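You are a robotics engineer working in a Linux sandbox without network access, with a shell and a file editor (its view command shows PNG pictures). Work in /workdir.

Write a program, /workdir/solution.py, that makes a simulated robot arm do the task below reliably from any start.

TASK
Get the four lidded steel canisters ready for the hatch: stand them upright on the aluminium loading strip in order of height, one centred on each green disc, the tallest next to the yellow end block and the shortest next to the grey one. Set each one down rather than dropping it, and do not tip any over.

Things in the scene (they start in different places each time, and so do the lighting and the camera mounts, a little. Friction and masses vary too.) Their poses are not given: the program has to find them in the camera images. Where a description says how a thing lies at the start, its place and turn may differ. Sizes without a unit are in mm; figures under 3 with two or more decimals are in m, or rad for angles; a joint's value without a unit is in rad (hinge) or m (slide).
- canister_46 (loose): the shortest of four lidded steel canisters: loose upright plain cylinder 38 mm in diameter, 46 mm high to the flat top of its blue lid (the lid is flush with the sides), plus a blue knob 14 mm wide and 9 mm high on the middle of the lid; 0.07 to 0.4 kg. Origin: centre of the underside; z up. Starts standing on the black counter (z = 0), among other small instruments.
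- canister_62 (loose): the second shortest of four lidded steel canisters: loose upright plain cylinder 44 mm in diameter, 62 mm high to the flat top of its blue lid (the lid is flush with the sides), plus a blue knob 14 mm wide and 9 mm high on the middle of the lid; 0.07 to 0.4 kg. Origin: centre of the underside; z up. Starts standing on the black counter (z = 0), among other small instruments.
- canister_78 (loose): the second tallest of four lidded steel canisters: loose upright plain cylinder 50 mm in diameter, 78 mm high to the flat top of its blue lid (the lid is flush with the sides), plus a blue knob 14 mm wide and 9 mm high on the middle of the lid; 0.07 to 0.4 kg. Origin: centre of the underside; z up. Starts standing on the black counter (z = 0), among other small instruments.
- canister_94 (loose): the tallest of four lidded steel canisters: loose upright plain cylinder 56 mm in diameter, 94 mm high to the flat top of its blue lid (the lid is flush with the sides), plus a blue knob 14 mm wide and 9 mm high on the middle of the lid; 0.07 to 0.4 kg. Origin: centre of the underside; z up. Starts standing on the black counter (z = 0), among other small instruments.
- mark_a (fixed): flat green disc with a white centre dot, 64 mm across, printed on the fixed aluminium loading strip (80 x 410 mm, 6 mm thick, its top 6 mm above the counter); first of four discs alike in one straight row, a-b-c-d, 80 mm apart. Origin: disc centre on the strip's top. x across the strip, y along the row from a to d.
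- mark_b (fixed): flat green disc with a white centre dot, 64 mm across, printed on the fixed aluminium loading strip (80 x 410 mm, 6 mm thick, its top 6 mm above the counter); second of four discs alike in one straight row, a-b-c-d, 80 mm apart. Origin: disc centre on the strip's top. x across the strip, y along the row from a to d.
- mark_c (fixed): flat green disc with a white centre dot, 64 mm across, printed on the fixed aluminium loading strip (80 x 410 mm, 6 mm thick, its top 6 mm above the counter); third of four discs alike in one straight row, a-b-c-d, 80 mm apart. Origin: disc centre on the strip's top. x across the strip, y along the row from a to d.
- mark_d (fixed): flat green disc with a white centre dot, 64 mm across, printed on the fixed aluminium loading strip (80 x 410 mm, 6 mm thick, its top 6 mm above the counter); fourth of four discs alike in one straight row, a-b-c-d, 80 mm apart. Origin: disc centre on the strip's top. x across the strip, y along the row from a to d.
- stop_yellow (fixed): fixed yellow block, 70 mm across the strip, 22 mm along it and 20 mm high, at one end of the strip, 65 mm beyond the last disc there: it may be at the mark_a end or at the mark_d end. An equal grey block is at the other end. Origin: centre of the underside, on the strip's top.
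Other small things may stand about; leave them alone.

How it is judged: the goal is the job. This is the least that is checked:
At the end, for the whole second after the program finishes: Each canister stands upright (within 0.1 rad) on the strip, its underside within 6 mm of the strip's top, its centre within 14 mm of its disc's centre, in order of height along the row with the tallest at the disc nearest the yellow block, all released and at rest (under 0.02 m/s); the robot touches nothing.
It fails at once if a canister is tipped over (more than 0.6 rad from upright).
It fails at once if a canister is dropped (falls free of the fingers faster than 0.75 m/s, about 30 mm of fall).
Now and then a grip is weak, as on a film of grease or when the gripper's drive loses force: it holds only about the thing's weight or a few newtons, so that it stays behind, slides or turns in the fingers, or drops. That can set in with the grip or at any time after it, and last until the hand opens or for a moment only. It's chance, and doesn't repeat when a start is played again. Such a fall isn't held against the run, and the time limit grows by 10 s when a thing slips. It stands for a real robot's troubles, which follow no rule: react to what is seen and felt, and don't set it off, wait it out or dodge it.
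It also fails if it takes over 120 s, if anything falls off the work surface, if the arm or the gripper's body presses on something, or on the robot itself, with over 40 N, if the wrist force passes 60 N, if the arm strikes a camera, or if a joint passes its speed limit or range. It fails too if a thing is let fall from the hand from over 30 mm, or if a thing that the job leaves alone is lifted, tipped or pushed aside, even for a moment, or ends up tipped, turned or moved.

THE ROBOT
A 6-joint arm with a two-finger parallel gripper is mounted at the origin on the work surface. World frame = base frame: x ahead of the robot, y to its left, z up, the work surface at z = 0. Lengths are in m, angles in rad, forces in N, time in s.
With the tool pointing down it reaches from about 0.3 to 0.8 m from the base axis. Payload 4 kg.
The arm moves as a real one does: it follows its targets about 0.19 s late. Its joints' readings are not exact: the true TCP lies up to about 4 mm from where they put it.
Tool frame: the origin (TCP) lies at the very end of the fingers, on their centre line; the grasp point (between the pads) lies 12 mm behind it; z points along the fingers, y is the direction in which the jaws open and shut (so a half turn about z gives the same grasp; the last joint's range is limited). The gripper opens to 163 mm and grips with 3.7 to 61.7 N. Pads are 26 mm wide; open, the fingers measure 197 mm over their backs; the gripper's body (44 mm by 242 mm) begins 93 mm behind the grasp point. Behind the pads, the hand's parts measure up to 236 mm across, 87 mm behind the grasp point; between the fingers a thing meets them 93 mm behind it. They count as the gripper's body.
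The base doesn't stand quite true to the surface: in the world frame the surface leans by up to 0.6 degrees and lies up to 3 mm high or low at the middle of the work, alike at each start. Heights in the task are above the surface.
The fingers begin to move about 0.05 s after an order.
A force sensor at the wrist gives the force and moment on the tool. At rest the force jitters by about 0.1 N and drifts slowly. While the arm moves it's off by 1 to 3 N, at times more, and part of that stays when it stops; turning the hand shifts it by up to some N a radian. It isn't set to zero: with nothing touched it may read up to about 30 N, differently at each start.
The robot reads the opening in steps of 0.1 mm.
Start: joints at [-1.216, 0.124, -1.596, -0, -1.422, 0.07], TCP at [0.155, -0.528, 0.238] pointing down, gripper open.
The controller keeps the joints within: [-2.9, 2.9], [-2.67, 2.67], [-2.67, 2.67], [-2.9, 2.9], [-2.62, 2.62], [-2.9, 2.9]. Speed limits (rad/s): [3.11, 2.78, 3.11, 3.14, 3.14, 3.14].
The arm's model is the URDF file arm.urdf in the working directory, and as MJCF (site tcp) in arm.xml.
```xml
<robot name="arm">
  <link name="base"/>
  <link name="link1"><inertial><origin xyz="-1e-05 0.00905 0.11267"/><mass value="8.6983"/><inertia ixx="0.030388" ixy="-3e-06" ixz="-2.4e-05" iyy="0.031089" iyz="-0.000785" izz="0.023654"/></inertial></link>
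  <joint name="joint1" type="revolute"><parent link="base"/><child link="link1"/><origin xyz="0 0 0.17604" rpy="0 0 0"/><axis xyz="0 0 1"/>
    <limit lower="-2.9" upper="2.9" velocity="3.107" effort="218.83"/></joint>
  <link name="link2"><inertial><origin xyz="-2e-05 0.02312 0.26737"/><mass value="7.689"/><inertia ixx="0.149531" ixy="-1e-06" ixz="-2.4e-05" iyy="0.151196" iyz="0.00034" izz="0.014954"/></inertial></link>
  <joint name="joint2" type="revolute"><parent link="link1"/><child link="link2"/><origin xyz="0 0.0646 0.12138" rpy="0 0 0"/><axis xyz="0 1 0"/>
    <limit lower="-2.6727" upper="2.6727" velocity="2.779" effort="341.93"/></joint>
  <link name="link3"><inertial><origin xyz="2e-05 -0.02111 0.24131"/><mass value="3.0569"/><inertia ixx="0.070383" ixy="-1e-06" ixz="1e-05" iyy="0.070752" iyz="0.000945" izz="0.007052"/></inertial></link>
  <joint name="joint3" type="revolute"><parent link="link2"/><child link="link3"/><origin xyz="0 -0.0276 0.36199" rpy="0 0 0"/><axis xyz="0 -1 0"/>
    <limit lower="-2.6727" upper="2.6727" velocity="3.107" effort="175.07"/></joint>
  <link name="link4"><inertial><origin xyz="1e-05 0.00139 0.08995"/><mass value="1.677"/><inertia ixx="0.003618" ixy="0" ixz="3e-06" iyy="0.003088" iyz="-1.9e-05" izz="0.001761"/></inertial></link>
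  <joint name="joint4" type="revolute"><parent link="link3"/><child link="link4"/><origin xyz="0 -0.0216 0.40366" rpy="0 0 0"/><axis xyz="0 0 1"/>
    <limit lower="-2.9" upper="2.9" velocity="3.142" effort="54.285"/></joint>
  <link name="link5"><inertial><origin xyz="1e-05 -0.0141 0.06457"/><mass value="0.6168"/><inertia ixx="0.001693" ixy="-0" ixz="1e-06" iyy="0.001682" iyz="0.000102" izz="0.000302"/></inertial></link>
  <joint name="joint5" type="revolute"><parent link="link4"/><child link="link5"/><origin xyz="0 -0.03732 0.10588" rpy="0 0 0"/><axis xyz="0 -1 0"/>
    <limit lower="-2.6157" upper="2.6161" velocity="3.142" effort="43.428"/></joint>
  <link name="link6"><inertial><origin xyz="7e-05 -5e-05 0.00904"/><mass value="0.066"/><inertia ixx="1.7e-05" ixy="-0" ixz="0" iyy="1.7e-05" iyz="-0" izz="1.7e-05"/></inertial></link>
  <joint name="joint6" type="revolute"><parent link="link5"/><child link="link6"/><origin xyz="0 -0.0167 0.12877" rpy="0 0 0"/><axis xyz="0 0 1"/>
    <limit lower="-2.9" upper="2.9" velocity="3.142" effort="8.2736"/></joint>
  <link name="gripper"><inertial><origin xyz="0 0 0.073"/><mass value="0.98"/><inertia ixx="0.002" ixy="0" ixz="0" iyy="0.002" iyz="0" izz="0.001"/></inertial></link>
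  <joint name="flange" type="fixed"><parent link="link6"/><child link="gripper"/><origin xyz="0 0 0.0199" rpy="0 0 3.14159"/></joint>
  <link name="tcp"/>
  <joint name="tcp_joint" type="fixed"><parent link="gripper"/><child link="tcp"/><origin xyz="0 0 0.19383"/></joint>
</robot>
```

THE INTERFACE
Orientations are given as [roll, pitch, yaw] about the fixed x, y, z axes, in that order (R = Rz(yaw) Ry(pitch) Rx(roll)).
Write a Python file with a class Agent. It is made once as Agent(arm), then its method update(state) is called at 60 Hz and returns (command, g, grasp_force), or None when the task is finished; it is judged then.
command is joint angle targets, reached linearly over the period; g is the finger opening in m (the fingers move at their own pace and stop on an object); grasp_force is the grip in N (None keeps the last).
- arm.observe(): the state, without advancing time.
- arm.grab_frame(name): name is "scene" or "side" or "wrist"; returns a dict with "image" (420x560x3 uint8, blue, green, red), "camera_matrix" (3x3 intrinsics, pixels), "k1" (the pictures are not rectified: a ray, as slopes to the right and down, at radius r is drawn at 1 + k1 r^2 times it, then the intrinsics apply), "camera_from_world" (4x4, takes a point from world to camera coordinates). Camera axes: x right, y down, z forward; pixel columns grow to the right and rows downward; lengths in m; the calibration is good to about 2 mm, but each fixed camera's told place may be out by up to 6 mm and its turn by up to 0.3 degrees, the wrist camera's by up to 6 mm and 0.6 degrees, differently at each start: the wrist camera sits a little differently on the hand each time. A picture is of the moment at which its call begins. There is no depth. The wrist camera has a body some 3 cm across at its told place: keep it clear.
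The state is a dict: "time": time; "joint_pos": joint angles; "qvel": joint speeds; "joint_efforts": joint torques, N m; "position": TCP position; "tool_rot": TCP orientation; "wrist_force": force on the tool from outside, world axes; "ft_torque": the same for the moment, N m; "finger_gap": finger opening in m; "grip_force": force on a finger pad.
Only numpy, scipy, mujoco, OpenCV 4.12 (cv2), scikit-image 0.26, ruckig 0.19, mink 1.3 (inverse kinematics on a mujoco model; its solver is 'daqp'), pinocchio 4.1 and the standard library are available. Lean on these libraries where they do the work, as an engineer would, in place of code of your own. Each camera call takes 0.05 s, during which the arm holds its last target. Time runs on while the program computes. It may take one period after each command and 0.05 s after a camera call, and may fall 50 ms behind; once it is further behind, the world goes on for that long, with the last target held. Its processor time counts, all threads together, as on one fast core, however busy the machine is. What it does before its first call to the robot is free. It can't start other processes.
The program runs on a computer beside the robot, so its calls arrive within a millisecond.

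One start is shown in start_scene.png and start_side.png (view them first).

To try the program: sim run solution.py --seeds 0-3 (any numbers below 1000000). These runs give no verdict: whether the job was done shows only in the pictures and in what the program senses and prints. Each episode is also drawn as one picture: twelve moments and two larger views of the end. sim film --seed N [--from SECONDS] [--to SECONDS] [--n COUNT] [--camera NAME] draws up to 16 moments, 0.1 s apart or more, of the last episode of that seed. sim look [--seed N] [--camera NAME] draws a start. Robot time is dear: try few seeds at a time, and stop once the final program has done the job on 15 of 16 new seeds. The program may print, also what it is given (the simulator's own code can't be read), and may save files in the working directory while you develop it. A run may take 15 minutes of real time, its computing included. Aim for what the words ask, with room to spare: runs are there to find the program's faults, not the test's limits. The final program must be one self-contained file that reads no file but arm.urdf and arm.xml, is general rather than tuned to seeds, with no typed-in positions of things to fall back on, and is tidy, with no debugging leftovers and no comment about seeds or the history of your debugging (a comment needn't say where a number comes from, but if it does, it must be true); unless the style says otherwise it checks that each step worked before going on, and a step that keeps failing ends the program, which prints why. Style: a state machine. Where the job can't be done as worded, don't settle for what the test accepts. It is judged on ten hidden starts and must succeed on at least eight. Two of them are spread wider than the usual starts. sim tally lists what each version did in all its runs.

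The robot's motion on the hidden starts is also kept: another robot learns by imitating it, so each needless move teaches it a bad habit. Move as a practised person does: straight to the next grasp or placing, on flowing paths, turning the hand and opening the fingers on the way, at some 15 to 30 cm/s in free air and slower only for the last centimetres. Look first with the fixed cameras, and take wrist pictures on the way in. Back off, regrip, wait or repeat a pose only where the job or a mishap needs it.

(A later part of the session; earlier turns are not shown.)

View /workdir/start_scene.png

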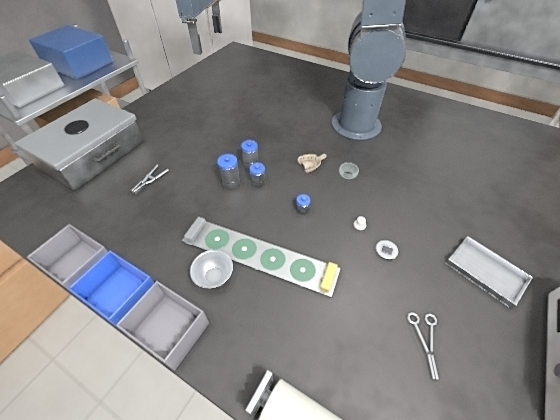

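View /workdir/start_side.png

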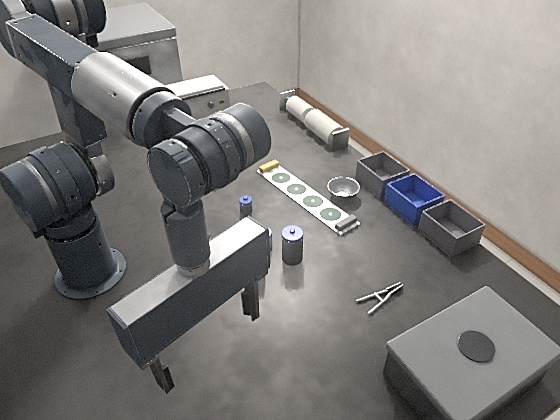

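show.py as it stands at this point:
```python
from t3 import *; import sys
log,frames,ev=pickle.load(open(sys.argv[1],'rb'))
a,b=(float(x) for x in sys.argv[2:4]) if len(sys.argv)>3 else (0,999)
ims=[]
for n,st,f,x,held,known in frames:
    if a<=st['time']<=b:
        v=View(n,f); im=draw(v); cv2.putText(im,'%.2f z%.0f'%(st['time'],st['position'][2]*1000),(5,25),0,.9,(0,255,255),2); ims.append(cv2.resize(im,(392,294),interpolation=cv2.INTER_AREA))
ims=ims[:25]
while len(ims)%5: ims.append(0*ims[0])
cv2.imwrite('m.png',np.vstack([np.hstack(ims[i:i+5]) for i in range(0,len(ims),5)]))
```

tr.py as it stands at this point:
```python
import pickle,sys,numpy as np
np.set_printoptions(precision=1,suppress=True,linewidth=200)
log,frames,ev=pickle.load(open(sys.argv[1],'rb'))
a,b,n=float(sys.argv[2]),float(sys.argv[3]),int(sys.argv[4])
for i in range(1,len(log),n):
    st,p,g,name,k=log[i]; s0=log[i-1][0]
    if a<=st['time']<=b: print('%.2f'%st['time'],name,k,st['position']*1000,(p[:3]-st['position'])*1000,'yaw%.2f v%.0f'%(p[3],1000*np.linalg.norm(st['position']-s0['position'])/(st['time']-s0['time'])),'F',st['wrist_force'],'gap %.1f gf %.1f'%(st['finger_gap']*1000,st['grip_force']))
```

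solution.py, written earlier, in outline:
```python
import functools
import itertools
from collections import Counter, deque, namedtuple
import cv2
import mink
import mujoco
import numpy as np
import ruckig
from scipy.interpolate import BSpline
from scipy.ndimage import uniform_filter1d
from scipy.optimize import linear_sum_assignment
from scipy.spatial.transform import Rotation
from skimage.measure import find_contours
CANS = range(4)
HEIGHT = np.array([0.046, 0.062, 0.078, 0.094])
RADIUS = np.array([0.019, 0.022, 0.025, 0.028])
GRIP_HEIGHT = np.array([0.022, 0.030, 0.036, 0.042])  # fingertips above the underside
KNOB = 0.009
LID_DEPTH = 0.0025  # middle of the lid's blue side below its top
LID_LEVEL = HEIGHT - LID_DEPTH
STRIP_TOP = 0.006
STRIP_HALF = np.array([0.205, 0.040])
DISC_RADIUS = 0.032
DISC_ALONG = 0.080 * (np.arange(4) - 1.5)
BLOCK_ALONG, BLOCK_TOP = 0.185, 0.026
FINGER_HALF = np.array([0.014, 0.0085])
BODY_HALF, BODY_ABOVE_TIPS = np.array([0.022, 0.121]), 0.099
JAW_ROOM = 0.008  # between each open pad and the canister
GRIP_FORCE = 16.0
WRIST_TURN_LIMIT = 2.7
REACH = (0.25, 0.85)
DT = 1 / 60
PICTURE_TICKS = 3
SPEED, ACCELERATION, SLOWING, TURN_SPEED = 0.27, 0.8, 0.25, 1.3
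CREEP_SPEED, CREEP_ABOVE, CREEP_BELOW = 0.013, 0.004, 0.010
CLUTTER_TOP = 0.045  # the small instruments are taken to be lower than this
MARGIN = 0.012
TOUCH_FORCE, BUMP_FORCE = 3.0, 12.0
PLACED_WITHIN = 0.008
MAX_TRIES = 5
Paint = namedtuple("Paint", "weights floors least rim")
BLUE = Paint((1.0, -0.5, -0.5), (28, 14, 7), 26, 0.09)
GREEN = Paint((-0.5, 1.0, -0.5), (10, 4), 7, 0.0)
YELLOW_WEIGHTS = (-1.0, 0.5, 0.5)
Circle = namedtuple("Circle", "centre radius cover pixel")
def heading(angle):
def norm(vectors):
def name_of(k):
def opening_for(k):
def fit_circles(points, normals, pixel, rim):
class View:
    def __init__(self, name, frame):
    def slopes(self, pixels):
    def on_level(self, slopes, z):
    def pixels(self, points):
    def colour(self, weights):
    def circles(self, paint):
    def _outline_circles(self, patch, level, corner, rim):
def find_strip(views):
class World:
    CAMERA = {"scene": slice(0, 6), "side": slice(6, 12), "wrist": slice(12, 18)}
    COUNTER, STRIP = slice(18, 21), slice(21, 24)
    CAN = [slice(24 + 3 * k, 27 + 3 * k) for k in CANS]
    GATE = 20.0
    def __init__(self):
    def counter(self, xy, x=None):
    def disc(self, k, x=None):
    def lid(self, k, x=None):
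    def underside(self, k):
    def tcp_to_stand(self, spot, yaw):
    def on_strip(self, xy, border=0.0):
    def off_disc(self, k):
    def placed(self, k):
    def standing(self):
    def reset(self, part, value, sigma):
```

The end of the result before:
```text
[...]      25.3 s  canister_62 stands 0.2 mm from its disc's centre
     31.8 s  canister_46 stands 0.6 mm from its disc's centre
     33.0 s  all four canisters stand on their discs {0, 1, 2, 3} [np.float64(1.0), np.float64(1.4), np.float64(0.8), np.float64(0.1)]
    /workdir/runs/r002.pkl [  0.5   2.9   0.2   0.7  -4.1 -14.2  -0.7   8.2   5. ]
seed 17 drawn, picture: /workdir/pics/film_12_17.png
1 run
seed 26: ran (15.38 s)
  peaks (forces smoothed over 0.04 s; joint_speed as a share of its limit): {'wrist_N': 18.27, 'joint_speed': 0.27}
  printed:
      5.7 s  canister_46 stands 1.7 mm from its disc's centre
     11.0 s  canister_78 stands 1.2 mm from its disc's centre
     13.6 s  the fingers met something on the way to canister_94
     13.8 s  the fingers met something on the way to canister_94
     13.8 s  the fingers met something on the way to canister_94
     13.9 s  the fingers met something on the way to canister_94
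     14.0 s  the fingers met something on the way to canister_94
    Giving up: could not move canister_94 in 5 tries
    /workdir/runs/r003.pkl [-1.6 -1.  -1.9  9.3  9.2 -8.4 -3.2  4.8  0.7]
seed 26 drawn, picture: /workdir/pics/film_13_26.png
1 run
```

```bash
cd /workdir; python show.py runs/r002.pkl 8 16.5; cp m.png m0.png; python tr.py runs/r002.pkl 8.5 10.5 2;echo; python tr.py runs/r002.pkl 12 14.6 3; python show.py runs/r003.pkl 10.5 15;  python tr.py runs/r003.pkl 12.8 14 3
```

View /workdir/m0.png

View /workdir/m.png

View /workdir/pics/film_12_17.png

```text
8.53 reach 3 [ 539.8 -100.5   61.1] [ -1.5  -0.5 -16.3] yaw-1.29 v111 F [12.7  2.  -5. ] gap 72.0 gf 0.0
8.56 reach 3 [ 539.4 -100.6   57.6] [ -1.1  -0.5 -14. ] yaw-1.29 v108 F [13.1  1.3 -4.5] gap 72.0 gf 0.0
8.59 reach 3 [ 539.1 -100.6   54.4] [ -0.8  -0.4 -11.8] yaw-1.29 v94 F [13.4  1.  -4.6] gap 72.0 gf 0.0
8.62 reach 3 [ 538.8 -100.7   51.6] [-0.5 -0.3 -9.7] yaw-1.29 v81 F [12.7  0.6 -4.8] gap 72.0 gf 0.0
8.66 reach 3 [ 538.6 -100.6   49.2] [-0.3 -0.4 -7.6] yaw-1.29 v70 F [12.1  1.7 -4.4] gap 72.0 gf 0.0
8.69 reach 3 [ 538.4 -100.7   47.2] [-0.1 -0.3 -5.9] yaw-1.29 v57 F [13.4  2.6 -5.6] gap 72.0 gf 0.0
8.72 reach 3 [ 538.3 -100.7   45.5] [-0.  -0.3 -4.4] yaw-1.29 v45 F [13.2  3.  -4.5] gap 72.0 gf 0.0
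8.76 reach 3 [ 538.2 -100.7   44.3] [ 0.1 -0.3 -3.2] yaw-1.29 v32 F [12.2  2.5 -4.9] gap 72.0 gf 0.0
8.79 grip 3 [ 538.2 -100.8   43.5] [ 0.  -0.3 -0.1] yaw-1.29 v23 F [12.5  2.1 -4.6] gap 72.0 gf 0.0
8.82 grip 3 [ 538.2 -100.8   42.9] [ 0.  -0.3  0.5] yaw-1.29 v18 F [12.9  2.6 -4.5] gap 72.0 gf 0.0
8.86 grip 3 [ 538.3 -100.8   42.7] [ 0.  -0.2  0.7] yaw-1.29 v4 F [13.2  1.9 -4.4] gap 69.8 gf 0.0
8.89 grip 3 [ 538.3 -100.9   42.7] [ 0.  -0.2  0.7] yaw-1.29 v3 F [13.2  2.  -4.2] gap 65.3 gf 0.0
8.93 grip 3 [ 538.3 -100.9   42.7] [ 0.  -0.1  0.7] yaw-1.29 v4 F [13.2  1.6 -4.3] gap 59.8 gf 0.0
8.96 carry 3 [ 538.3 -100.9   42.7] [-0.  -0.1  0.8] yaw-1.29 v4 F [11.5  1.6  1.7] gap 55.7 gf 16.0
9.04 carry 3 [ 538.4 -100.9   42.7] [-0.1 -0.1  1.2] yaw-1.29 v1 F [13.3  2.9 -1.4] gap 55.7 gf 16.0
9.07 carry 3 [ 538.3 -101.    42.7] [-0.1 -0.1  2.2] yaw-1.29 v3 F [13.2  2.9 -1.5] gap 55.7 gf 16.0
9.11 carry 3 [ 538.4 -100.9   42.7] [-0.1 -0.1  3.9] yaw-1.29 v3 F [13.2  2.8 -1.4] gap 55.7 gf 16.0
9.14 carry 3 [ 538.3 -100.9   42.7] [-0.  -0.1  6.6] yaw-1.29 v1 F [13.6  1.9 -4.8] gap 55.8 gf 12.8
9.18 carry 3 [ 538.4 -100.9   42.8] [-0.1 -0.1 10. ] yaw-1.29 v6 F [12.5  2.1 -5.6] gap 55.8 gf 8.6
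9.21 carry 3 [ 538.4 -101.    43.2] [-0.1 -0.1 14.1] yaw-1.29 v13 F [13.2  2.1 -5.6] gap 55.8 gf 7.8
9.24 carry 3 [ 538.2 -100.9   44.1] [ 0.2 -0.1 18.5] yaw-1.29 v31 F [14.6  2.3 -5.6] gap 55.8 gf 7.7
9.28 carry 3 [ 537.4 -100.8   45.3] [ 1.1 -0.2 23.5] yaw-1.29 v49 F [14.1  2.2 -6.2] gap 55.8 gf 7.6
9.31 carry 3 [ 536.3 -100.7   47.1] [ 2.6 -0.3 28.5] yaw-1.29 v69 F [13.7  2.5 -6.4] gap 55.8 gf 7.6
9.34 carry 3 [ 535.3 -100.6   49.7] [ 4.1 -0.3 32.8] yaw-1.29 v90 F [13.9  2.1 -6.5] gap 55.8 gf 7.6
9.38 carry 3 [ 534.8 -100.6   53.4] [ 7.9 -0.  43.3] yaw-1.29 v118 F [13.3  2.  -5.6] gap 55.8 gf 7.6
9.46 carry 3 [ 535.8 -100.6   67.2] [ 9.   0.3 33.5] yaw-1.29 v190 F [12.4  0.9 -5. ] gap 55.8 gf 7.6
9.49 carry 3 [ 537.2 -100.8   73.6] [10.6  0.7 30.6] yaw-1.29 v197 F [12.8  1.9 -4.6] gap 55.8 gf 7.6
9.53 carry 3 [ 538.8 -101.    80. ] [12.8  1.3 27.4] yaw-1.29 v194 F [12.8  0.3 -4.3] gap 55.7 gf 7.6
9.56 carry 3 [ 540.5 -101.2   86. ] [15.8  2.  24.2] yaw-1.29 v185 F [11.9 -0.4 -4.1] gap 55.6 gf 7.6
9.59 carry 3 [ 542.5 -101.4   91.5] [19.4  2.8 21.2] yaw-1.29 v174 F [11.4  1.  -2.6] gap 50.8 gf 0.0
9.62 carry 3 [ 544.9 -101.7   96.5] [22.   3.6 18. ] yaw-1.29 v168 F [11.1  0.4 -5.5] gap 43.3 gf 0.0
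9.66 carry 3 [ 547.9 -102.   101.2] [23.1  4.3 14.7] yaw-1.29 v172 F [11.5  0.4 -4. ] gap 39.7 gf 0.0
9.69 carry 3 [ 551.5 -102.1  105.7] [22.2  4.7 11.3] yaw-1.29 v171 F [11.3  1.2 -3.1] gap 37.8 gf 0.0
9.72 carry 3 [ 555.6 -102.   109.5] [19.3  4.8  8. ] yaw-1.29 v164 F [11.3  2.1 -3.4] gap 37.0 gf 0.0
9.76 carry 3 [ 559.9 -101.8  112.8] [15.   4.6  5. ] yaw-1.29 v160 F [12.5  2.5 -3.6] gap 36.5 gf 0.0
9.79 recover 3 [ 564.  -101.5  115.2] [10.9  4.3  2.6] yaw-1.29 v136 F [12.7  1.3 -3.8] gap 36.2 gf 0.0
9.82 recover 3 [ 567.5 -101.3  116.9] [7.4 4.  0.9] yaw-1.29 v111 F [13.6  0.6 -3.3] gap 36.1 gf 0.0
9.86 recover 3 [ 570.2 -101.   117.8] [ 4.7  3.7 -0.1] yaw-1.29 v75 F [13.8  1.7 -4. ] gap 38.3 gf 0.0
9.89 recover 3 [ 572.  -100.6  118.1] [ 2.9  3.3 -0.4] yaw-1.29 v48 F [13.7  1.4 -3.2] gap 42.8 gf 0.0
9.93 recover 3 [ 572.9 -100.1  118. ] [ 2.   2.9 -0.2] yaw-1.29 v28 F [14.   1.8 -3.9] gap 48.2 gf 0.0
9.96 recover 3 [573.3 -99.7 117.6] [1.6 2.4 0.1] yaw-1.29 v21 F [13.3  1.3 -4.1] gap 54.3 gf 0.0
9.99 recover 3 [573.2 -99.3 117.2] [1.7 2.  0.5] yaw-1.29 v17 F [12.9  1.7 -3.8] gap 60.6 gf 0.0
10.03 recover 3 [573.1 -98.8 116.9] [1.8 1.6 0.9] yaw-1.29 v14 F [12.1  2.  -3.6] gap 66.2 gf 0.0
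10.06 recover 3 [573.  -98.5 116.8] [1.9 1.2 1. ] yaw-1.29 v11 F [12.6  2.1 -4.4] gap 69.2 gf 0.0
10.09 recover 3 [573.  -98.2 116.9] [1.9 1.  0.9] yaw-1.29 v9 F [12.8  2.  -4.6] gap 70.6 gf 0.0
10.12 recover 3 [573.2 -98.  117.1] [1.7 0.7 0.6] yaw-1.29 v14 F [12.6  2.  -4.2] gap 71.3 gf 0.0
10.16 recover 3 [573.5 -97.8 117.4] [1.4 0.6 0.4] yaw-1.29 v16 F [12.7  2.2 -4.4] gap 71.7 gf 0.0
10.24 reach 3 [574.2 -97.6 118. ] [ 0.7  0.3 -0.1] yaw-1.29 v11 F [13.   1.9 -4. ] gap 71.9 gf 0.0
10.28 reach 3 [574.4 -97.5 118.2] [0.5 0.2 0.2] yaw-1.29 v8 F [13.   2.  -4.2] gap 71.9 gf 0.0
10.31 reach 3 [574.6 -97.5 118.2] [0.3 0.2 1.1] yaw-1.29 v4 F [12.9  2.  -4.2] gap 72.0 gf 0.0
10.34 reach 3 [574.7 -97.4 118.2] [0.2 0.1 2.8] yaw-1.29 v5 F [12.9  2.  -4.1] gap 72.0 gf 0.0
10.38 reach 3 [574.6 -97.4 118.2] [0.3 0.1 5.5] yaw-1.29 v2 F [12.8  1.4 -4. ] gap 72.0 gf 0.0
10.41 reach 3 [574.5 -97.3 118.4] [0.4 0.  8.9] yaw-1.29 v6 F [12.4  1.7 -4.2] gap 72.0 gf 0.0
10.44 reach 3 [574.3 -97.3 118.7] [ 0.6  0.  13. ] yaw-1.29 v11 F [12.8  1.6 -4.8] gap 72.0 gf 0.0
10.47 reach 3 [574.  -97.2 119.2] [ 0.9 -0.  17.9] yaw-1.29 v19 F [13.1  1.7 -5.1] gap 72.0 gf 0.0

12.03 reach 3 [545.5 -97.9 114.6] [ -3.4  -2.2 -34.4] yaw-1.29 v188 F [12.7  0.4 -2.8] gap 72.0 gf 0.0
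12.07 reach 3 [544.4 -98.  105.5] [ -2.6  -2.2 -32.1] yaw-1.29 v176 F [14.5 -0.4 -3.9] gap 72.0 gf 0.0
12.12 reach 3 [543.3 -98.   97. ] [ -1.7  -2.1 -29.6] yaw-1.29 v170 F [15.8  0.7 -4.1] gap 72.0 gf 0.0
12.18 reach 3 [542.5 -98.1  89.1] [ -1.   -2.  -27.2] yaw-1.29 v154 F [13.   1.1 -4.8] gap 72.0 gf 0.0
12.22 reach 3 [541.9 -98.2  81.7] [ -0.5  -2.  -28.9] yaw-1.29 v143 F [13.2  1.3 -4.8] gap 72.0 gf 0.0
12.32 reach 3 [541.6 -98.7  68.7] [ -0.2  -1.4 -19.5] yaw-1.29 v119 F [14.6  2.  -4.4] gap 72.0 gf 0.0
12.38 reach 3 [541.5 -99.1  63.2] [  0.   -0.9 -16.9] yaw-1.29 v107 F [13.6  1.3 -5. ] gap 72.0 gf 0.0
12.43 reach 3 [541.6 -99.3  58.3] [ -0.1  -0.6 -14.4] yaw-1.29 v92 F [12.8  0.7 -5.3] gap 72.0 gf 0.0
12.47 reach 3 [541.5 -99.5  53.9] [  0.   -0.4 -11.6] yaw-1.29 v82 F [12.8  2.2 -4.2] gap 72.0 gf 0.0
12.53 reach 3 [541.5 -99.6  50.3] [ 0.  -0.3 -9. ] yaw-1.29 v67 F [12.5  2.  -4.2] gap 72.0 gf 0.0
12.57 reach 3 [541.4 -99.7  47.3] [ 0.1 -0.2 -6.5] yaw-1.29 v55 F [12.6  2.1 -3.9] gap 72.0 gf 0.0
12.62 reach 3 [541.4 -99.7  45.1] [ 0.1 -0.2 -4.3] yaw-1.29 v42 F [12.2  1.2 -4.3] gap 72.0 gf 0.0
12.68 grip 3 [541.4 -99.8  43.5] [ 0.1 -0.1 -0.5] yaw-1.29 v25 F [13.2  1.5 -4.2] gap 72.0 gf 0.0
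12.72 grip 3 [541.5 -99.8  42.6] [ 0.1 -0.1  0.5] yaw-1.29 v17 F [13.2  2.3 -4.3] gap 72.0 gf 0.0
12.78 grip 3 [541.5 -99.8  42.3] [ 0.1 -0.1  0.7] yaw-1.29 v1 F [12.9  1.9 -4.2] gap 67.7 gf 0.0
12.82 grip 3 [541.4 -99.8  42.3] [ 0.1 -0.   0.7] yaw-1.29 v4 F [12.9  2.  -4.4] gap 59.8 gf 0.0
12.93 carry 3 [541.5 -99.9  42.3] [ 0. -0.  1.] yaw-1.29 v1 F [13.2  2.  -4. ] gap 55.7 gf 16.0
12.97 carry 3 [541.5 -99.9  42.4] [-0.  -0.   2.2] yaw-1.29 v1 F [13.2  2.  -4. ] gap 55.7 gf 16.0
13.03 carry 3 [541.5 -99.9  42.4] [ 0.  -0.   5.1] yaw-1.29 v2 F [13.4  2.  -4. ] gap 55.7 gf 16.0
13.07 carry 3 [541.5 -99.9  42.3] [ 0.1 -0.  10.2] yaw-1.29 v4 F [13.1  1.8 -7.4] gap 55.7 gf 16.0
13.12 carry 3 [541.1 -99.8  42.9] [ 0.5 -0.  16.6] yaw-1.29 v22 F [13.9  1.9 -7.1] gap 55.7 gf 16.0
13.18 carry 3 [539.8 -99.7  44.4] [ 1.9 -0.2 24.1] yaw-1.29 v49 F [13.7  1.8 -7.6] gap 55.7 gf 16.0
13.22 carry 3 [538.3 -99.5  47.4] [ 4.  -0.3 31.3] yaw-1.29 v79 F [14.9  1.9 -6.9] gap 55.7 gf 16.0
13.28 carry 3 [537.8 -99.5  52.8] [ 8.  -0.  43.6] yaw-1.29 v126 F [12.7  2.  -6.1] gap 55.7 gf 16.0
13.38 carry 3 [540.  -99.7  70.3] [ 9.4  0.5 32. ] yaw-1.29 v204 F [11.2  1.8 -8.6] gap 55.7 gf 16.0
13.43 carry 3 [ 542.4 -100.    80. ] [12.3  1.3 27.2] yaw-1.29 v196 F [10.9  1.5 -6.7] gap 55.6 gf 16.0
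13.47 carry 3 [ 545.  -100.2   88.8] [17.3  2.3 22.5] yaw-1.29 v177 F [11.5  1.4 -4.6] gap 54.7 gf 15.8
13.53 carry 3 [ 548.4 -100.6   96.6] [21.7  3.4 17.8] yaw-1.29 v160 F [12.8  1.7 -2.5] gap 43.0 gf 0.0
13.57 carry 3 [ 553.1 -101.   103.6] [22.5  4.2 12.6] yaw-1.29 v173 F [11.8  0.8 -3.1] gap 38.4 gf 0.0
13.62 carry 3 [ 559.1 -101.   109.7] [18.9  4.4  7.5] yaw-1.29 v167 F [12.3  0.8 -3.3] gap 36.8 gf 0.0
13.68 recover 3 [ 565.4 -100.7  114.1] [12.6  4.1  3.2] yaw-1.29 v146 F [13.1  1.2 -2.8] gap 36.3 gf 0.0
13.72 recover 3 [ 570.9 -100.4  116.9] [7.  3.8 0.4] yaw-1.29 v111 F [13.8  2.5 -3. ] gap 36.1 gf 0.0
13.78 recover 3 [574.6 -99.9 118.1] [ 3.4  3.4 -0.7] yaw-1.29 v61 F [13.5  1.8 -4.3] gap 40.4 gf 0.0
13.82 recover 3 [576.3 -99.4 117.9] [ 1.7  2.8 -0.6] yaw-1.29 v28 F [13.   2.  -4.4] gap 48.2 gf 0.0
13.88 recover 3 [576.6 -98.7 117.3] [1.4 2.1 0.1] yaw-1.29 v20 F [12.7  1.7 -4.6] gap 57.4 gf 0.0
13.93 recover 3 [576.3 -98.1 116.7] [1.7 1.5 0.7] yaw-1.29 v18 F [13.1  1.7 -4.4] gap 66.2 gf 0.0
13.97 recover 3 [576.2 -97.6 116.5] [1.8 1.  0.9] yaw-1.29 v9 F [12.9  2.  -4.8] gap 69.9 gf 0.0
14.03 recover 3 [576.3 -97.3 116.8] [1.7 0.7 0.6] yaw-1.29 v12 F [12.8  2.  -4.2] gap 71.3 gf 0.0
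14.07 recover 3 [576.8 -97.1 117.2] [1.2 0.5 0.2] yaw-1.29 v16 F [12.7  1.6 -4.7] gap 71.8 gf 0.0
14.18 reach 3 [577.5 -96.8 117.8] [ 0.4  0.3 -0.1] yaw-1.29 v6 F [13.   1.8 -4.3] gap 71.9 gf 0.0
14.22 reach 3 [577.7 -96.7 117.8] [0.2 0.1 1.1] yaw-1.29 v4 F [12.8  1.9 -4.1] gap 72.0 gf 0.0
14.28 reach 3 [577.8 -96.7 117.8] [0.2 0.1 4.1] yaw-1.29 v3 F [12.8  1.8 -4.3] gap 72.0 gf 0.0
14.32 reach 3 [577.6 -96.6 117.9] [0.4 0.  8.9] yaw-1.29 v8 F [12.8  1.7 -4.6] gap 72.0 gf 0.0
14.38 reach 3 [577.2 -96.5 118.4] [ 0.7 -0.  15.4] yaw-1.29 v15 F [13.   2.3 -4.2] gap 72.0 gf 0.0
14.43 reach 3 [576.7 -96.5 119.7] [ 1.2 -0.1 34.1] yaw-1.29 v36 F [12.2  1.9 -5.2] gap 72.0 gf 0.0
14.53 reach 3 [576.1 -96.4 128.1] [ 1.9 -0.2 38.4] yaw-1.29 v123 F [13.8  0.7 -6.4] gap 72.0 gf 0.0
14.57 reach 3 [576.4 -96.4 135.6] [ 1.6 -0.1 44.2] yaw-1.29 v166 F [12.6  1.4 -6.2] gap 72.0 gf 0.0
12.82 reach 3 [471.5 100.  139.3] [-18.   44.8 -19.6] yaw-1.59 v267 F [ 4.8 -1.3 -5.9] gap 72.0 gf 0.0
12.87 reach 3 [467.  111.7 134.6] [-17.7  43.8 -19.5] yaw-1.59 v266 F [ 5.6 -3.1 -6.4] gap 72.0 gf 0.0
12.92 reach 3 [462.5 123.3 130.4] [-17.2  42.4 -19.6] yaw-1.58 v260 F [ 5.4 -2.7 -6.7] gap 72.0 gf 0.0
12.97 reach 3 [458.3 134.7 126.4] [-16.7  40.5 -20. ] yaw-1.57 v252 F [ 4.  -2.3 -4.2] gap 72.0 gf 0.0
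13.02 reach 3 [454.2 145.8 122.5] [-16.1  38.4 -20.4] yaw-1.57 v246 F [ 5.7 -3.  -4.7] gap 72.0 gf 0.0
13.07 reach 3 [450.3 156.4 118.4] [-15.3  36.1 -20.5] yaw-1.57 v236 F [ 6.2 -4.2 -4.4] gap 72.0 gf 0.0
13.12 reach 3 [446.4 166.4 114.2] [-14.4  33.4 -20.4] yaw-1.56 v227 F [ 6.2 -1.8 -4.3] gap 72.0 gf 0.0
13.17 reach 3 [442.7 175.8 109.7] [-12.5  29.  -19.2] yaw-1.56 v215 F [ 6.5 -1.8 -5.7] gap 72.0 gf 0.0
13.22 reach 3 [439.2 184.5 105.4] [-10.   22.9 -16.7] yaw-1.56 v198 F [ 7.9 -1.2 -4.9] gap 72.0 gf 0.0
13.27 reach 3 [436.  192.  101.3] [ -7.1  16.  -13. ] yaw-1.56 v171 F [ 7.4 -1.9 -6.1] gap 72.0 gf 0.0
13.37 reach 3 [431.6 202.   94.5] [-2.7  5.9 -6.3] yaw-1.56 v115 F [ 5.9 -2.3 -5.8] gap 72.0 gf 0.0
13.42 reach 3 [430.4 204.5  92.3] [-1.7  3.3 -4.2] yaw-1.56 v59 F [ 5.7 -3.1 -5.5] gap 72.0 gf 0.0
13.47 reach 3 [429.8 205.9  90.9] [-1.9  1.7 -2.9] yaw-1.56 v33 F [ 5.6 -2.3 -5.5] gap 72.0 gf 0.0
13.52 reach 3 [429.5 206.5  90.1] [-3.3  0.7 -2.1] yaw-1.56 v18 F [ 5.5 -2.3 -5.2] gap 72.0 gf 0.0
13.57 reach 3 [429.2 206.8  89.7] [-5.   0.2 -1.8] yaw-1.56 v11 F [ 6.  -3.8  4.1] gap 72.0 gf 4.3
13.77 choose 3 [426.6 207.   89.4] [0. 0. 0.] yaw-1.56 v13 F [ 5.8 -4.2 10.8] gap 72.0 gf 8.4
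13.92 reach 3 [426.4 206.9  89.4] [-0.  -0.   0.1] yaw-1.56 v0 F [ 5.8 -3.9  9.3] gap 72.0 gf 7.5
```

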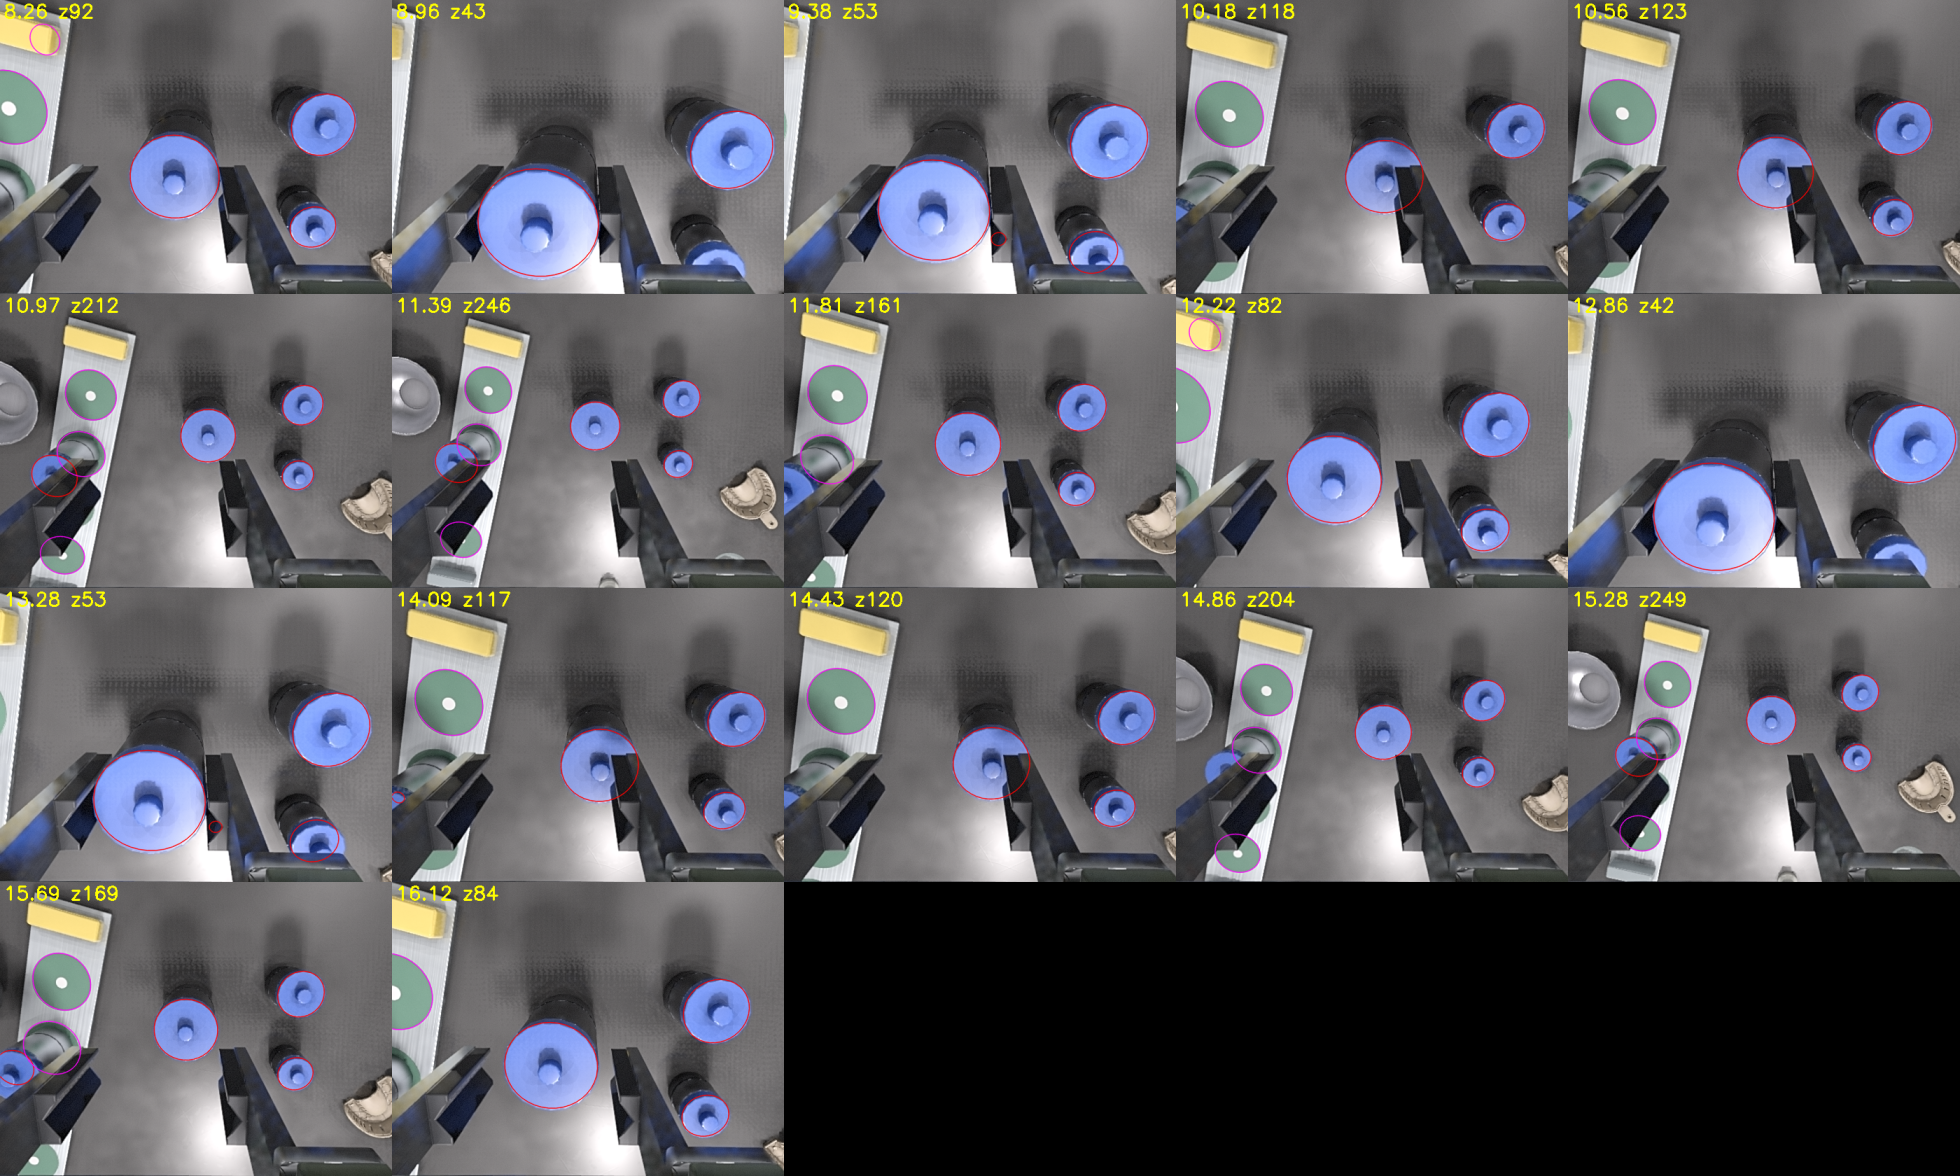

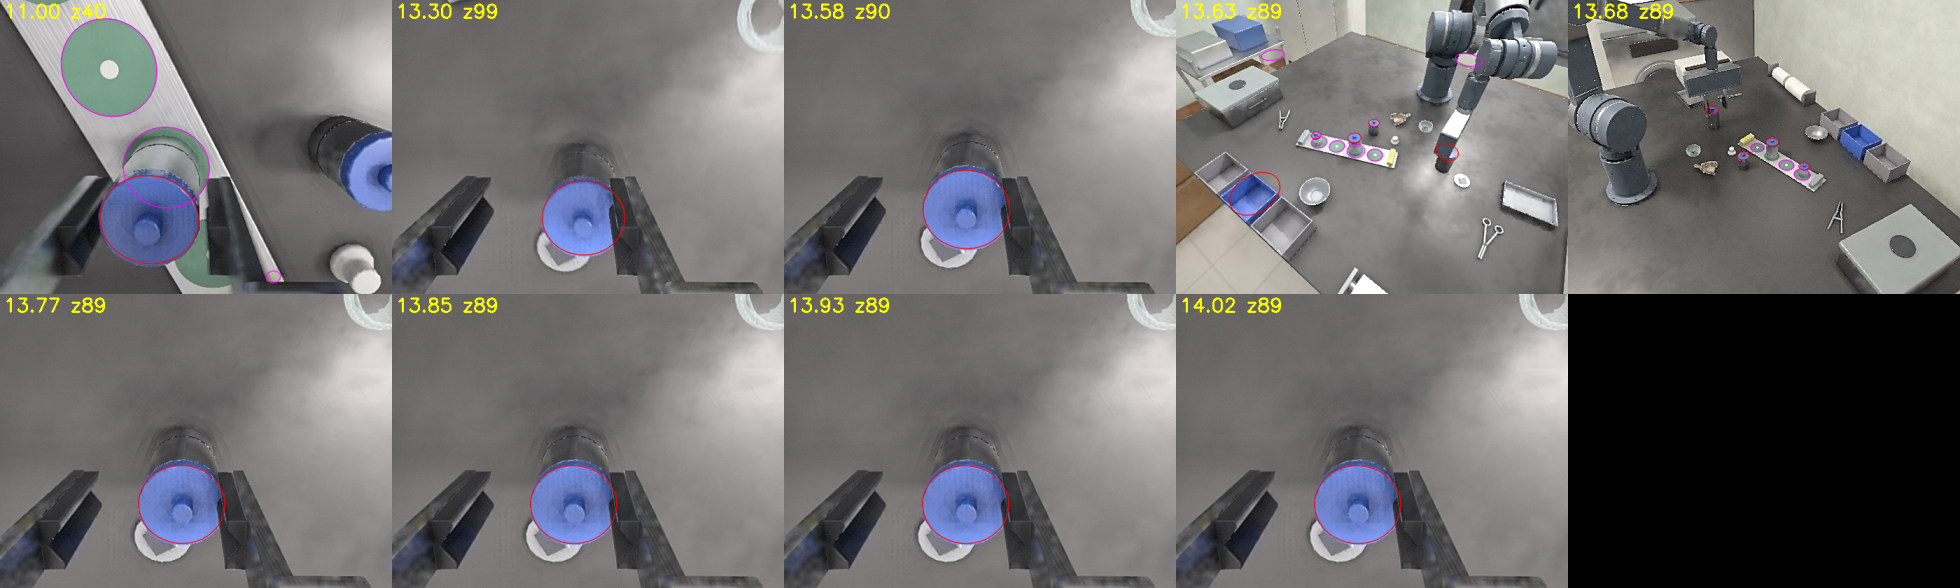

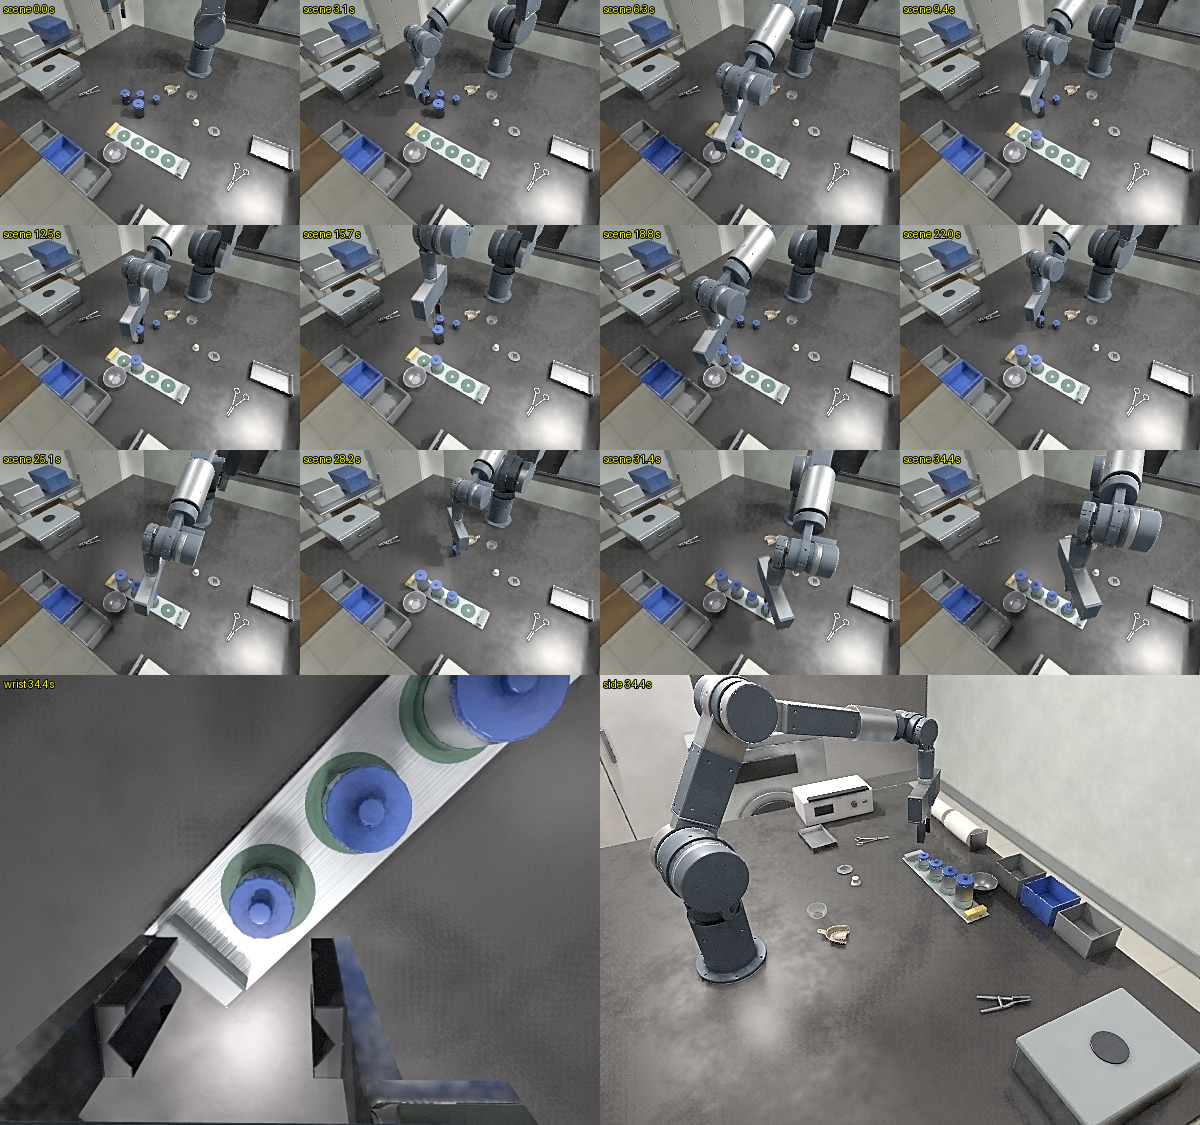

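```bash
cd /workdir; python tr.py runs/r002.pkl 16.7 19.6 3; cat > t4.py <<'E'
from solution import *; import pickle
np.set_printoptions(precision=3,suppress=True,linewidth=200)
log,frames,ev=pickle.load(open('runs/r003.pkl','rb'))
for n,st,f,x,held,known in frames:
    if 10<st['time']<13.7: print(st['time'],x[24:].reshape(4,3)[:,:2].ravel(),x[18:24])
for st,p,g,name,k in log[::6]:
    if 11<st['time']<13.4: print(p)
E
python t4.py
```

```text
16.73 grip 3 [544.9 -98.4  42.3] [ 0.1 -0.1  0.7] yaw-1.29 v2 F [13.3  1.9 -3.9] gap 62.6 gf 0.0
16.77 carry 3 [545.  -98.4  42.3] [ 0.  -0.   0.9] yaw-1.29 v1 F [15.7  2.1  0.5] gap 55.7 gf 16.0
16.88 carry 3 [545.  -98.4  42.3] [ 0.  -0.   1.7] yaw-1.29 v1 F [13.2  2.1 -3.5] gap 55.7 gf 16.0
16.93 carry 3 [545.  -98.4  42.3] [-0. -0.  4.] yaw-1.29 v4 F [13.3  2.2 -3.5] gap 55.7 gf 16.0
16.98 carry 3 [545.  -98.4  42.3] [ 0.  -0.   8.3] yaw-1.29 v3 F [13.4  2.  -4.6] gap 55.7 gf 16.0
17.02 carry 3 [544.9 -98.4  42.6] [ 0.2 -0.  14.3] yaw-1.29 v14 F [13.4  1.8 -7.7] gap 55.7 gf 16.0
17.07 carry 3 [543.8 -98.3  43.8] [ 1.4 -0.2 21.5] yaw-1.29 v40 F [12.2  2.7 -8.4] gap 55.7 gf 16.0
17.12 carry 3 [542.2 -98.1  46.2] [ 3.3 -0.3 29.1] yaw-1.29 v67 F [13.3  2.3 -9.1] gap 55.7 gf 16.0
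17.18 carry 3 [541.2 -98.   50.6] [ 6.2 -0.2 39.5] yaw-1.29 v107 F [12.8  2.7 -8.8] gap 55.7 gf 16.0
17.27 carry 3 [542.5 -98.1  66.7] [ 8.9  0.3 33.8] yaw-1.29 v196 F [12.6  2.5 -8.3] gap 55.7 gf 16.0
17.32 carry 3 [544.9 -98.4  76.6] [11.1  0.9 28.7] yaw-1.29 v205 F [12.8  0.7 -8.1] gap 55.7 gf 16.0
17.38 carry 3 [547.5 -98.7  85.9] [15.2  1.8 23. ] yaw-1.29 v189 F [13.5  1.8 -7.8] gap 55.7 gf 16.0
17.43 carry 3 [550.6 -99.   94. ] [21.2  3.  17.7] yaw-1.29 v167 F [11.7  1.6 -7.6] gap 55.7 gf 16.0
17.48 carry 3 [554.7 -99.4 100.9] [28.4  4.4 12.7] yaw-1.29 v164 F [12.9  0.9 -6.8] gap 55.7 gf 16.0
17.52 carry 3 [560.4 -99.5 106.9] [35.4  5.6  8. ] yaw-1.29 v169 F [13.1  3.1 -7.1] gap 55.7 gf 16.0
17.57 carry 3 [567.9 -99.2 111.7] [40.9  6.5  4.1] yaw-1.29 v187 F [11.1  2.2 -7.8] gap 55.7 gf 16.0
17.62 carry 3 [577.1 -98.5 115.1] [56.   8.   1.6] yaw-1.29 v205 F [10.8  0.8 -6.9] gap 55.7 gf 16.0
17.73 carry 3 [599.8 -96.7 118.9] [44.6  7.3 -2.1] yaw-1.29 v241 F [12.4  1.6 -7.3] gap 55.7 gf 16.0
17.77 carry 3 [611.3 -95.8 119.4] [43.7  7.3 -3. ] yaw-1.29 v228 F [14.2  2.7 -5.6] gap 55.7 gf 16.0
17.82 carry 3 [622.7 -94.7 119.5] [42.1  7.1 -4.3] yaw-1.29 v227 F [13.7  2.6 -8.4] gap 55.7 gf 16.0
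17.88 carry 3 [633.9 -93.8 119.4] [39.1  6.9 -6.4] yaw-1.29 v224 F [12.6  2.  -6.4] gap 55.7 gf 16.0
17.93 carry 3 [644.8 -92.8 119.1] [34.3  6.5 -9.2] yaw-1.29 v218 F [12.9  2.9 -8. ] gap 55.7 gf 16.0
17.98 carry 3 [655.1 -91.9 118.2] [ 28.2   6.  -12.8] yaw-1.29 v203 F [14.3  3.8 -8. ] gap 55.7 gf 16.0
18.02 carry 3 [664.3 -91.1 116.5] [ 21.7   5.5 -17.2] yaw-1.29 v180 F [15.9  0.7 -6.8] gap 55.7 gf 16.0
18.12 carry 3 [677.7 -89.9 110. ] [ 10.7   4.5 -24.2] yaw-1.29 v142 F [15.3  1.9 -6.1] gap 55.7 gf 16.0
18.18 carry 3 [681.  -89.4 105.1] [  7.8   3.9 -25.3] yaw-1.29 v115 F [13.8  0.3 -6.8] gap 55.7 gf 16.0
18.23 carry 3 [683.5 -89.   99.3] [  5.4   3.4 -25. ] yaw-1.29 v130 F [13.3  0.6 -7.7] gap 55.7 gf 16.0
18.27 carry 3 [685.3 -88.5  93. ] [  3.7   2.9 -23.5] yaw-1.29 v130 F [14.5  1.7 -7.5] gap 55.7 gf 16.0
18.32 carry 3 [686.4 -87.9  86.8] [  2.7   2.3 -21.5] yaw-1.29 v119 F [13.   2.3 -7.7] gap 55.7 gf 16.0
18.38 carry 3 [687.7 -87.4  81.6] [  1.4   1.8 -19.9] yaw-1.29 v104 F [12.8  2.8 -9.3] gap 55.7 gf 16.0
18.43 carry 3 [689.  -86.9  77.1] [  0.1   1.4 -18.3] yaw-1.29 v91 F [13.1  1.5 -6.7] gap 55.7 gf 16.0
18.48 carry 3 [689.8 -86.6  72.8] [ -0.7   1.1 -18. ] yaw-1.29 v88 F [13.4  2.  -7.7] gap 55.7 gf 16.0
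18.57 carry 3 [689.7 -86.1  64.5] [ -0.6   0.5 -10.9] yaw-1.29 v80 F [13.   2.2 -7.6] gap 55.7 gf 16.0
18.62 carry 3 [689.4 -85.9  61.2] [-0.3  0.3 -8.4] yaw-1.29 v59 F [13.2  1.5 -7.2] gap 55.7 gf 16.0
18.68 carry 3 [689.1 -85.8  58.5] [-0.   0.2 -6.3] yaw-1.29 v47 F [12.6  1.  -6.7] gap 55.7 gf 16.0
18.73 carry 3 [689.  -85.7  56.4] [ 0.1  0.1 -4.9] yaw-1.29 v36 F [12.2  1.9 -7.3] gap 55.7 gf 16.0
18.77 carry 3 [689.  -85.7  55. ] [ 0.   0.1 -4.2] yaw-1.29 v25 F [12.3  1.9 -7.1] gap 55.7 gf 16.0
18.82 carry 3 [689.2 -85.7  54.1] [-0.2  0.1 -3.9] yaw-1.29 v15 F [12.9  2.3 -7.5] gap 55.7 gf 16.0
18.88 carry 3 [689.3 -85.6  53.3] [-0.3  0.  -3.7] yaw-1.29 v18 F [13.   2.  -7.8] gap 55.7 gf 16.0
18.93 carry 3 [689.4 -85.7  52.5] [-0.4  0.  -3.6] yaw-1.29 v14 F [12.9  1.8 -7.3] gap 55.7 gf 16.0
18.98 carry 3 [689.5 -85.7  51.8] [-0.4  0.  -3.5] yaw-1.29 v15 F [13.1  1.9 -7.4] gap 55.7 gf 16.0
19.02 carry 3 [689.4 -85.6  50.9] [-0.3  0.  -3.3] yaw-1.29 v18 F [12.9  2.2 -7.8] gap 55.7 gf 16.0
19.07 carry 3 [689.3 -85.7  50.1] [-0.2  0.  -3.1] yaw-1.29 v19 F [13.1  1.6 -7.9] gap 55.7 gf 16.0
19.12 release 3 [689.3 -85.6  49.5] [-0.3 -0.   1. ] yaw-1.29 v8 F [11.6  2.3  1.3] gap 55.7 gf 16.0
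19.18 release 3 [689.4 -85.6  49.4] [-0.3  0.   1. ] yaw-1.29 v3 F [ 9.6  2.4 12.4] gap 55.7 gf 16.0
19.23 release 3 [689.3 -85.6  49.1] [-0.2 -0.   1.4] yaw-1.29 v8 F [13.2  1.9 -4.2] gap 60.0 gf 0.0
19.32 reach 1 [689.3 -85.6  49. ] [-0.2 -0.   1.6] yaw-1.29 v1 F [12.5  2.2 -4.2] gap 70.3 gf 0.0
19.38 reach 1 [689.3 -85.6  49.1] [-0.3 -0.   2.4] yaw-1.29 v3 F [13.   2.  -3.9] gap 71.4 gf 0.0
19.43 reach 1 [689.3 -85.6  49.1] [-0.2 -0.   4.7] yaw-1.29 v1 F [13.   1.8 -4. ] gap 71.8 gf 0.0
19.48 reach 1 [689.2 -85.6  49.1] [-0.1 -0.   9. ] yaw-1.29 v3 F [12.8  2.  -4.3] gap 71.9 gf 0.0
19.52 reach 1 [688.4 -85.5  49.2] [ 0.6 -0.1 15.2] yaw-1.29 v19 F [13.1  1.7 -4.8] gap 71.9 gf 0.0
19.57 reach 1 [687.3 -85.5  50.2] [ 1.7 -0.2 22.5] yaw-1.29 v36 F [13.6  1.1 -4.2] gap 72.0 gf 0.0
11.0 [ 0.602 -0.243  0.418 -0.091  0.546 -0.092  0.423  0.224] [-0.003  0.002  0.004  0.559 -0.13   1.907]
13.3 [ 0.602 -0.243  0.418 -0.091  0.547 -0.093  0.423  0.224] [-0.003  0.002  0.004  0.559 -0.131  1.907]
13.5833 [ 0.602 -0.244  0.418 -0.091  0.547 -0.093  0.414  0.222] [-0.003  0.002  0.002  0.559 -0.131  1.908]
13.6333 [ 0.602 -0.244  0.418 -0.091  0.547 -0.093  0.414  0.222] [-0.003  0.002  0.002  0.559 -0.131  1.908]
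13.6833 [ 0.602 -0.244  0.418 -0.092  0.546 -0.093  0.414  0.222] [-0.003  0.003  0.002  0.559 -0.131  1.907]
[ 0.546 -0.093  0.042 -1.722]
[ 0.546 -0.093  0.047 -1.722]
[ 0.546 -0.093  0.061 -1.722]
[ 0.546 -0.093  0.082 -1.722]
[ 0.546 -0.092  0.108 -1.722]
[ 0.545 -0.091  0.135 -1.721]
[ 0.544 -0.087  0.16  -1.719]
[ 0.541 -0.08   0.176 -1.715]
[ 0.536 -0.068  0.184 -1.708]
[ 0.529 -0.049  0.185 -1.698]
[ 0.519 -0.024  0.181 -1.685]
[ 0.51  -0.     0.175 -1.671]
[ 0.501  0.024  0.166 -1.658]
[ 0.491  0.047  0.158 -1.645]
[ 0.482  0.071  0.149 -1.632]
[ 0.473  0.094  0.14  -1.619]
[ 0.464  0.118  0.13  -1.606]
[ 0.455  0.141  0.121 -1.593]
[ 0.447  0.162  0.112 -1.582]
[ 0.439  0.181  0.104 -1.571]
[ 0.433  0.198  0.095 -1.562]
[ 0.429  0.207  0.089 -1.557]
[ 0.429  0.208  0.088 -1.557]
```

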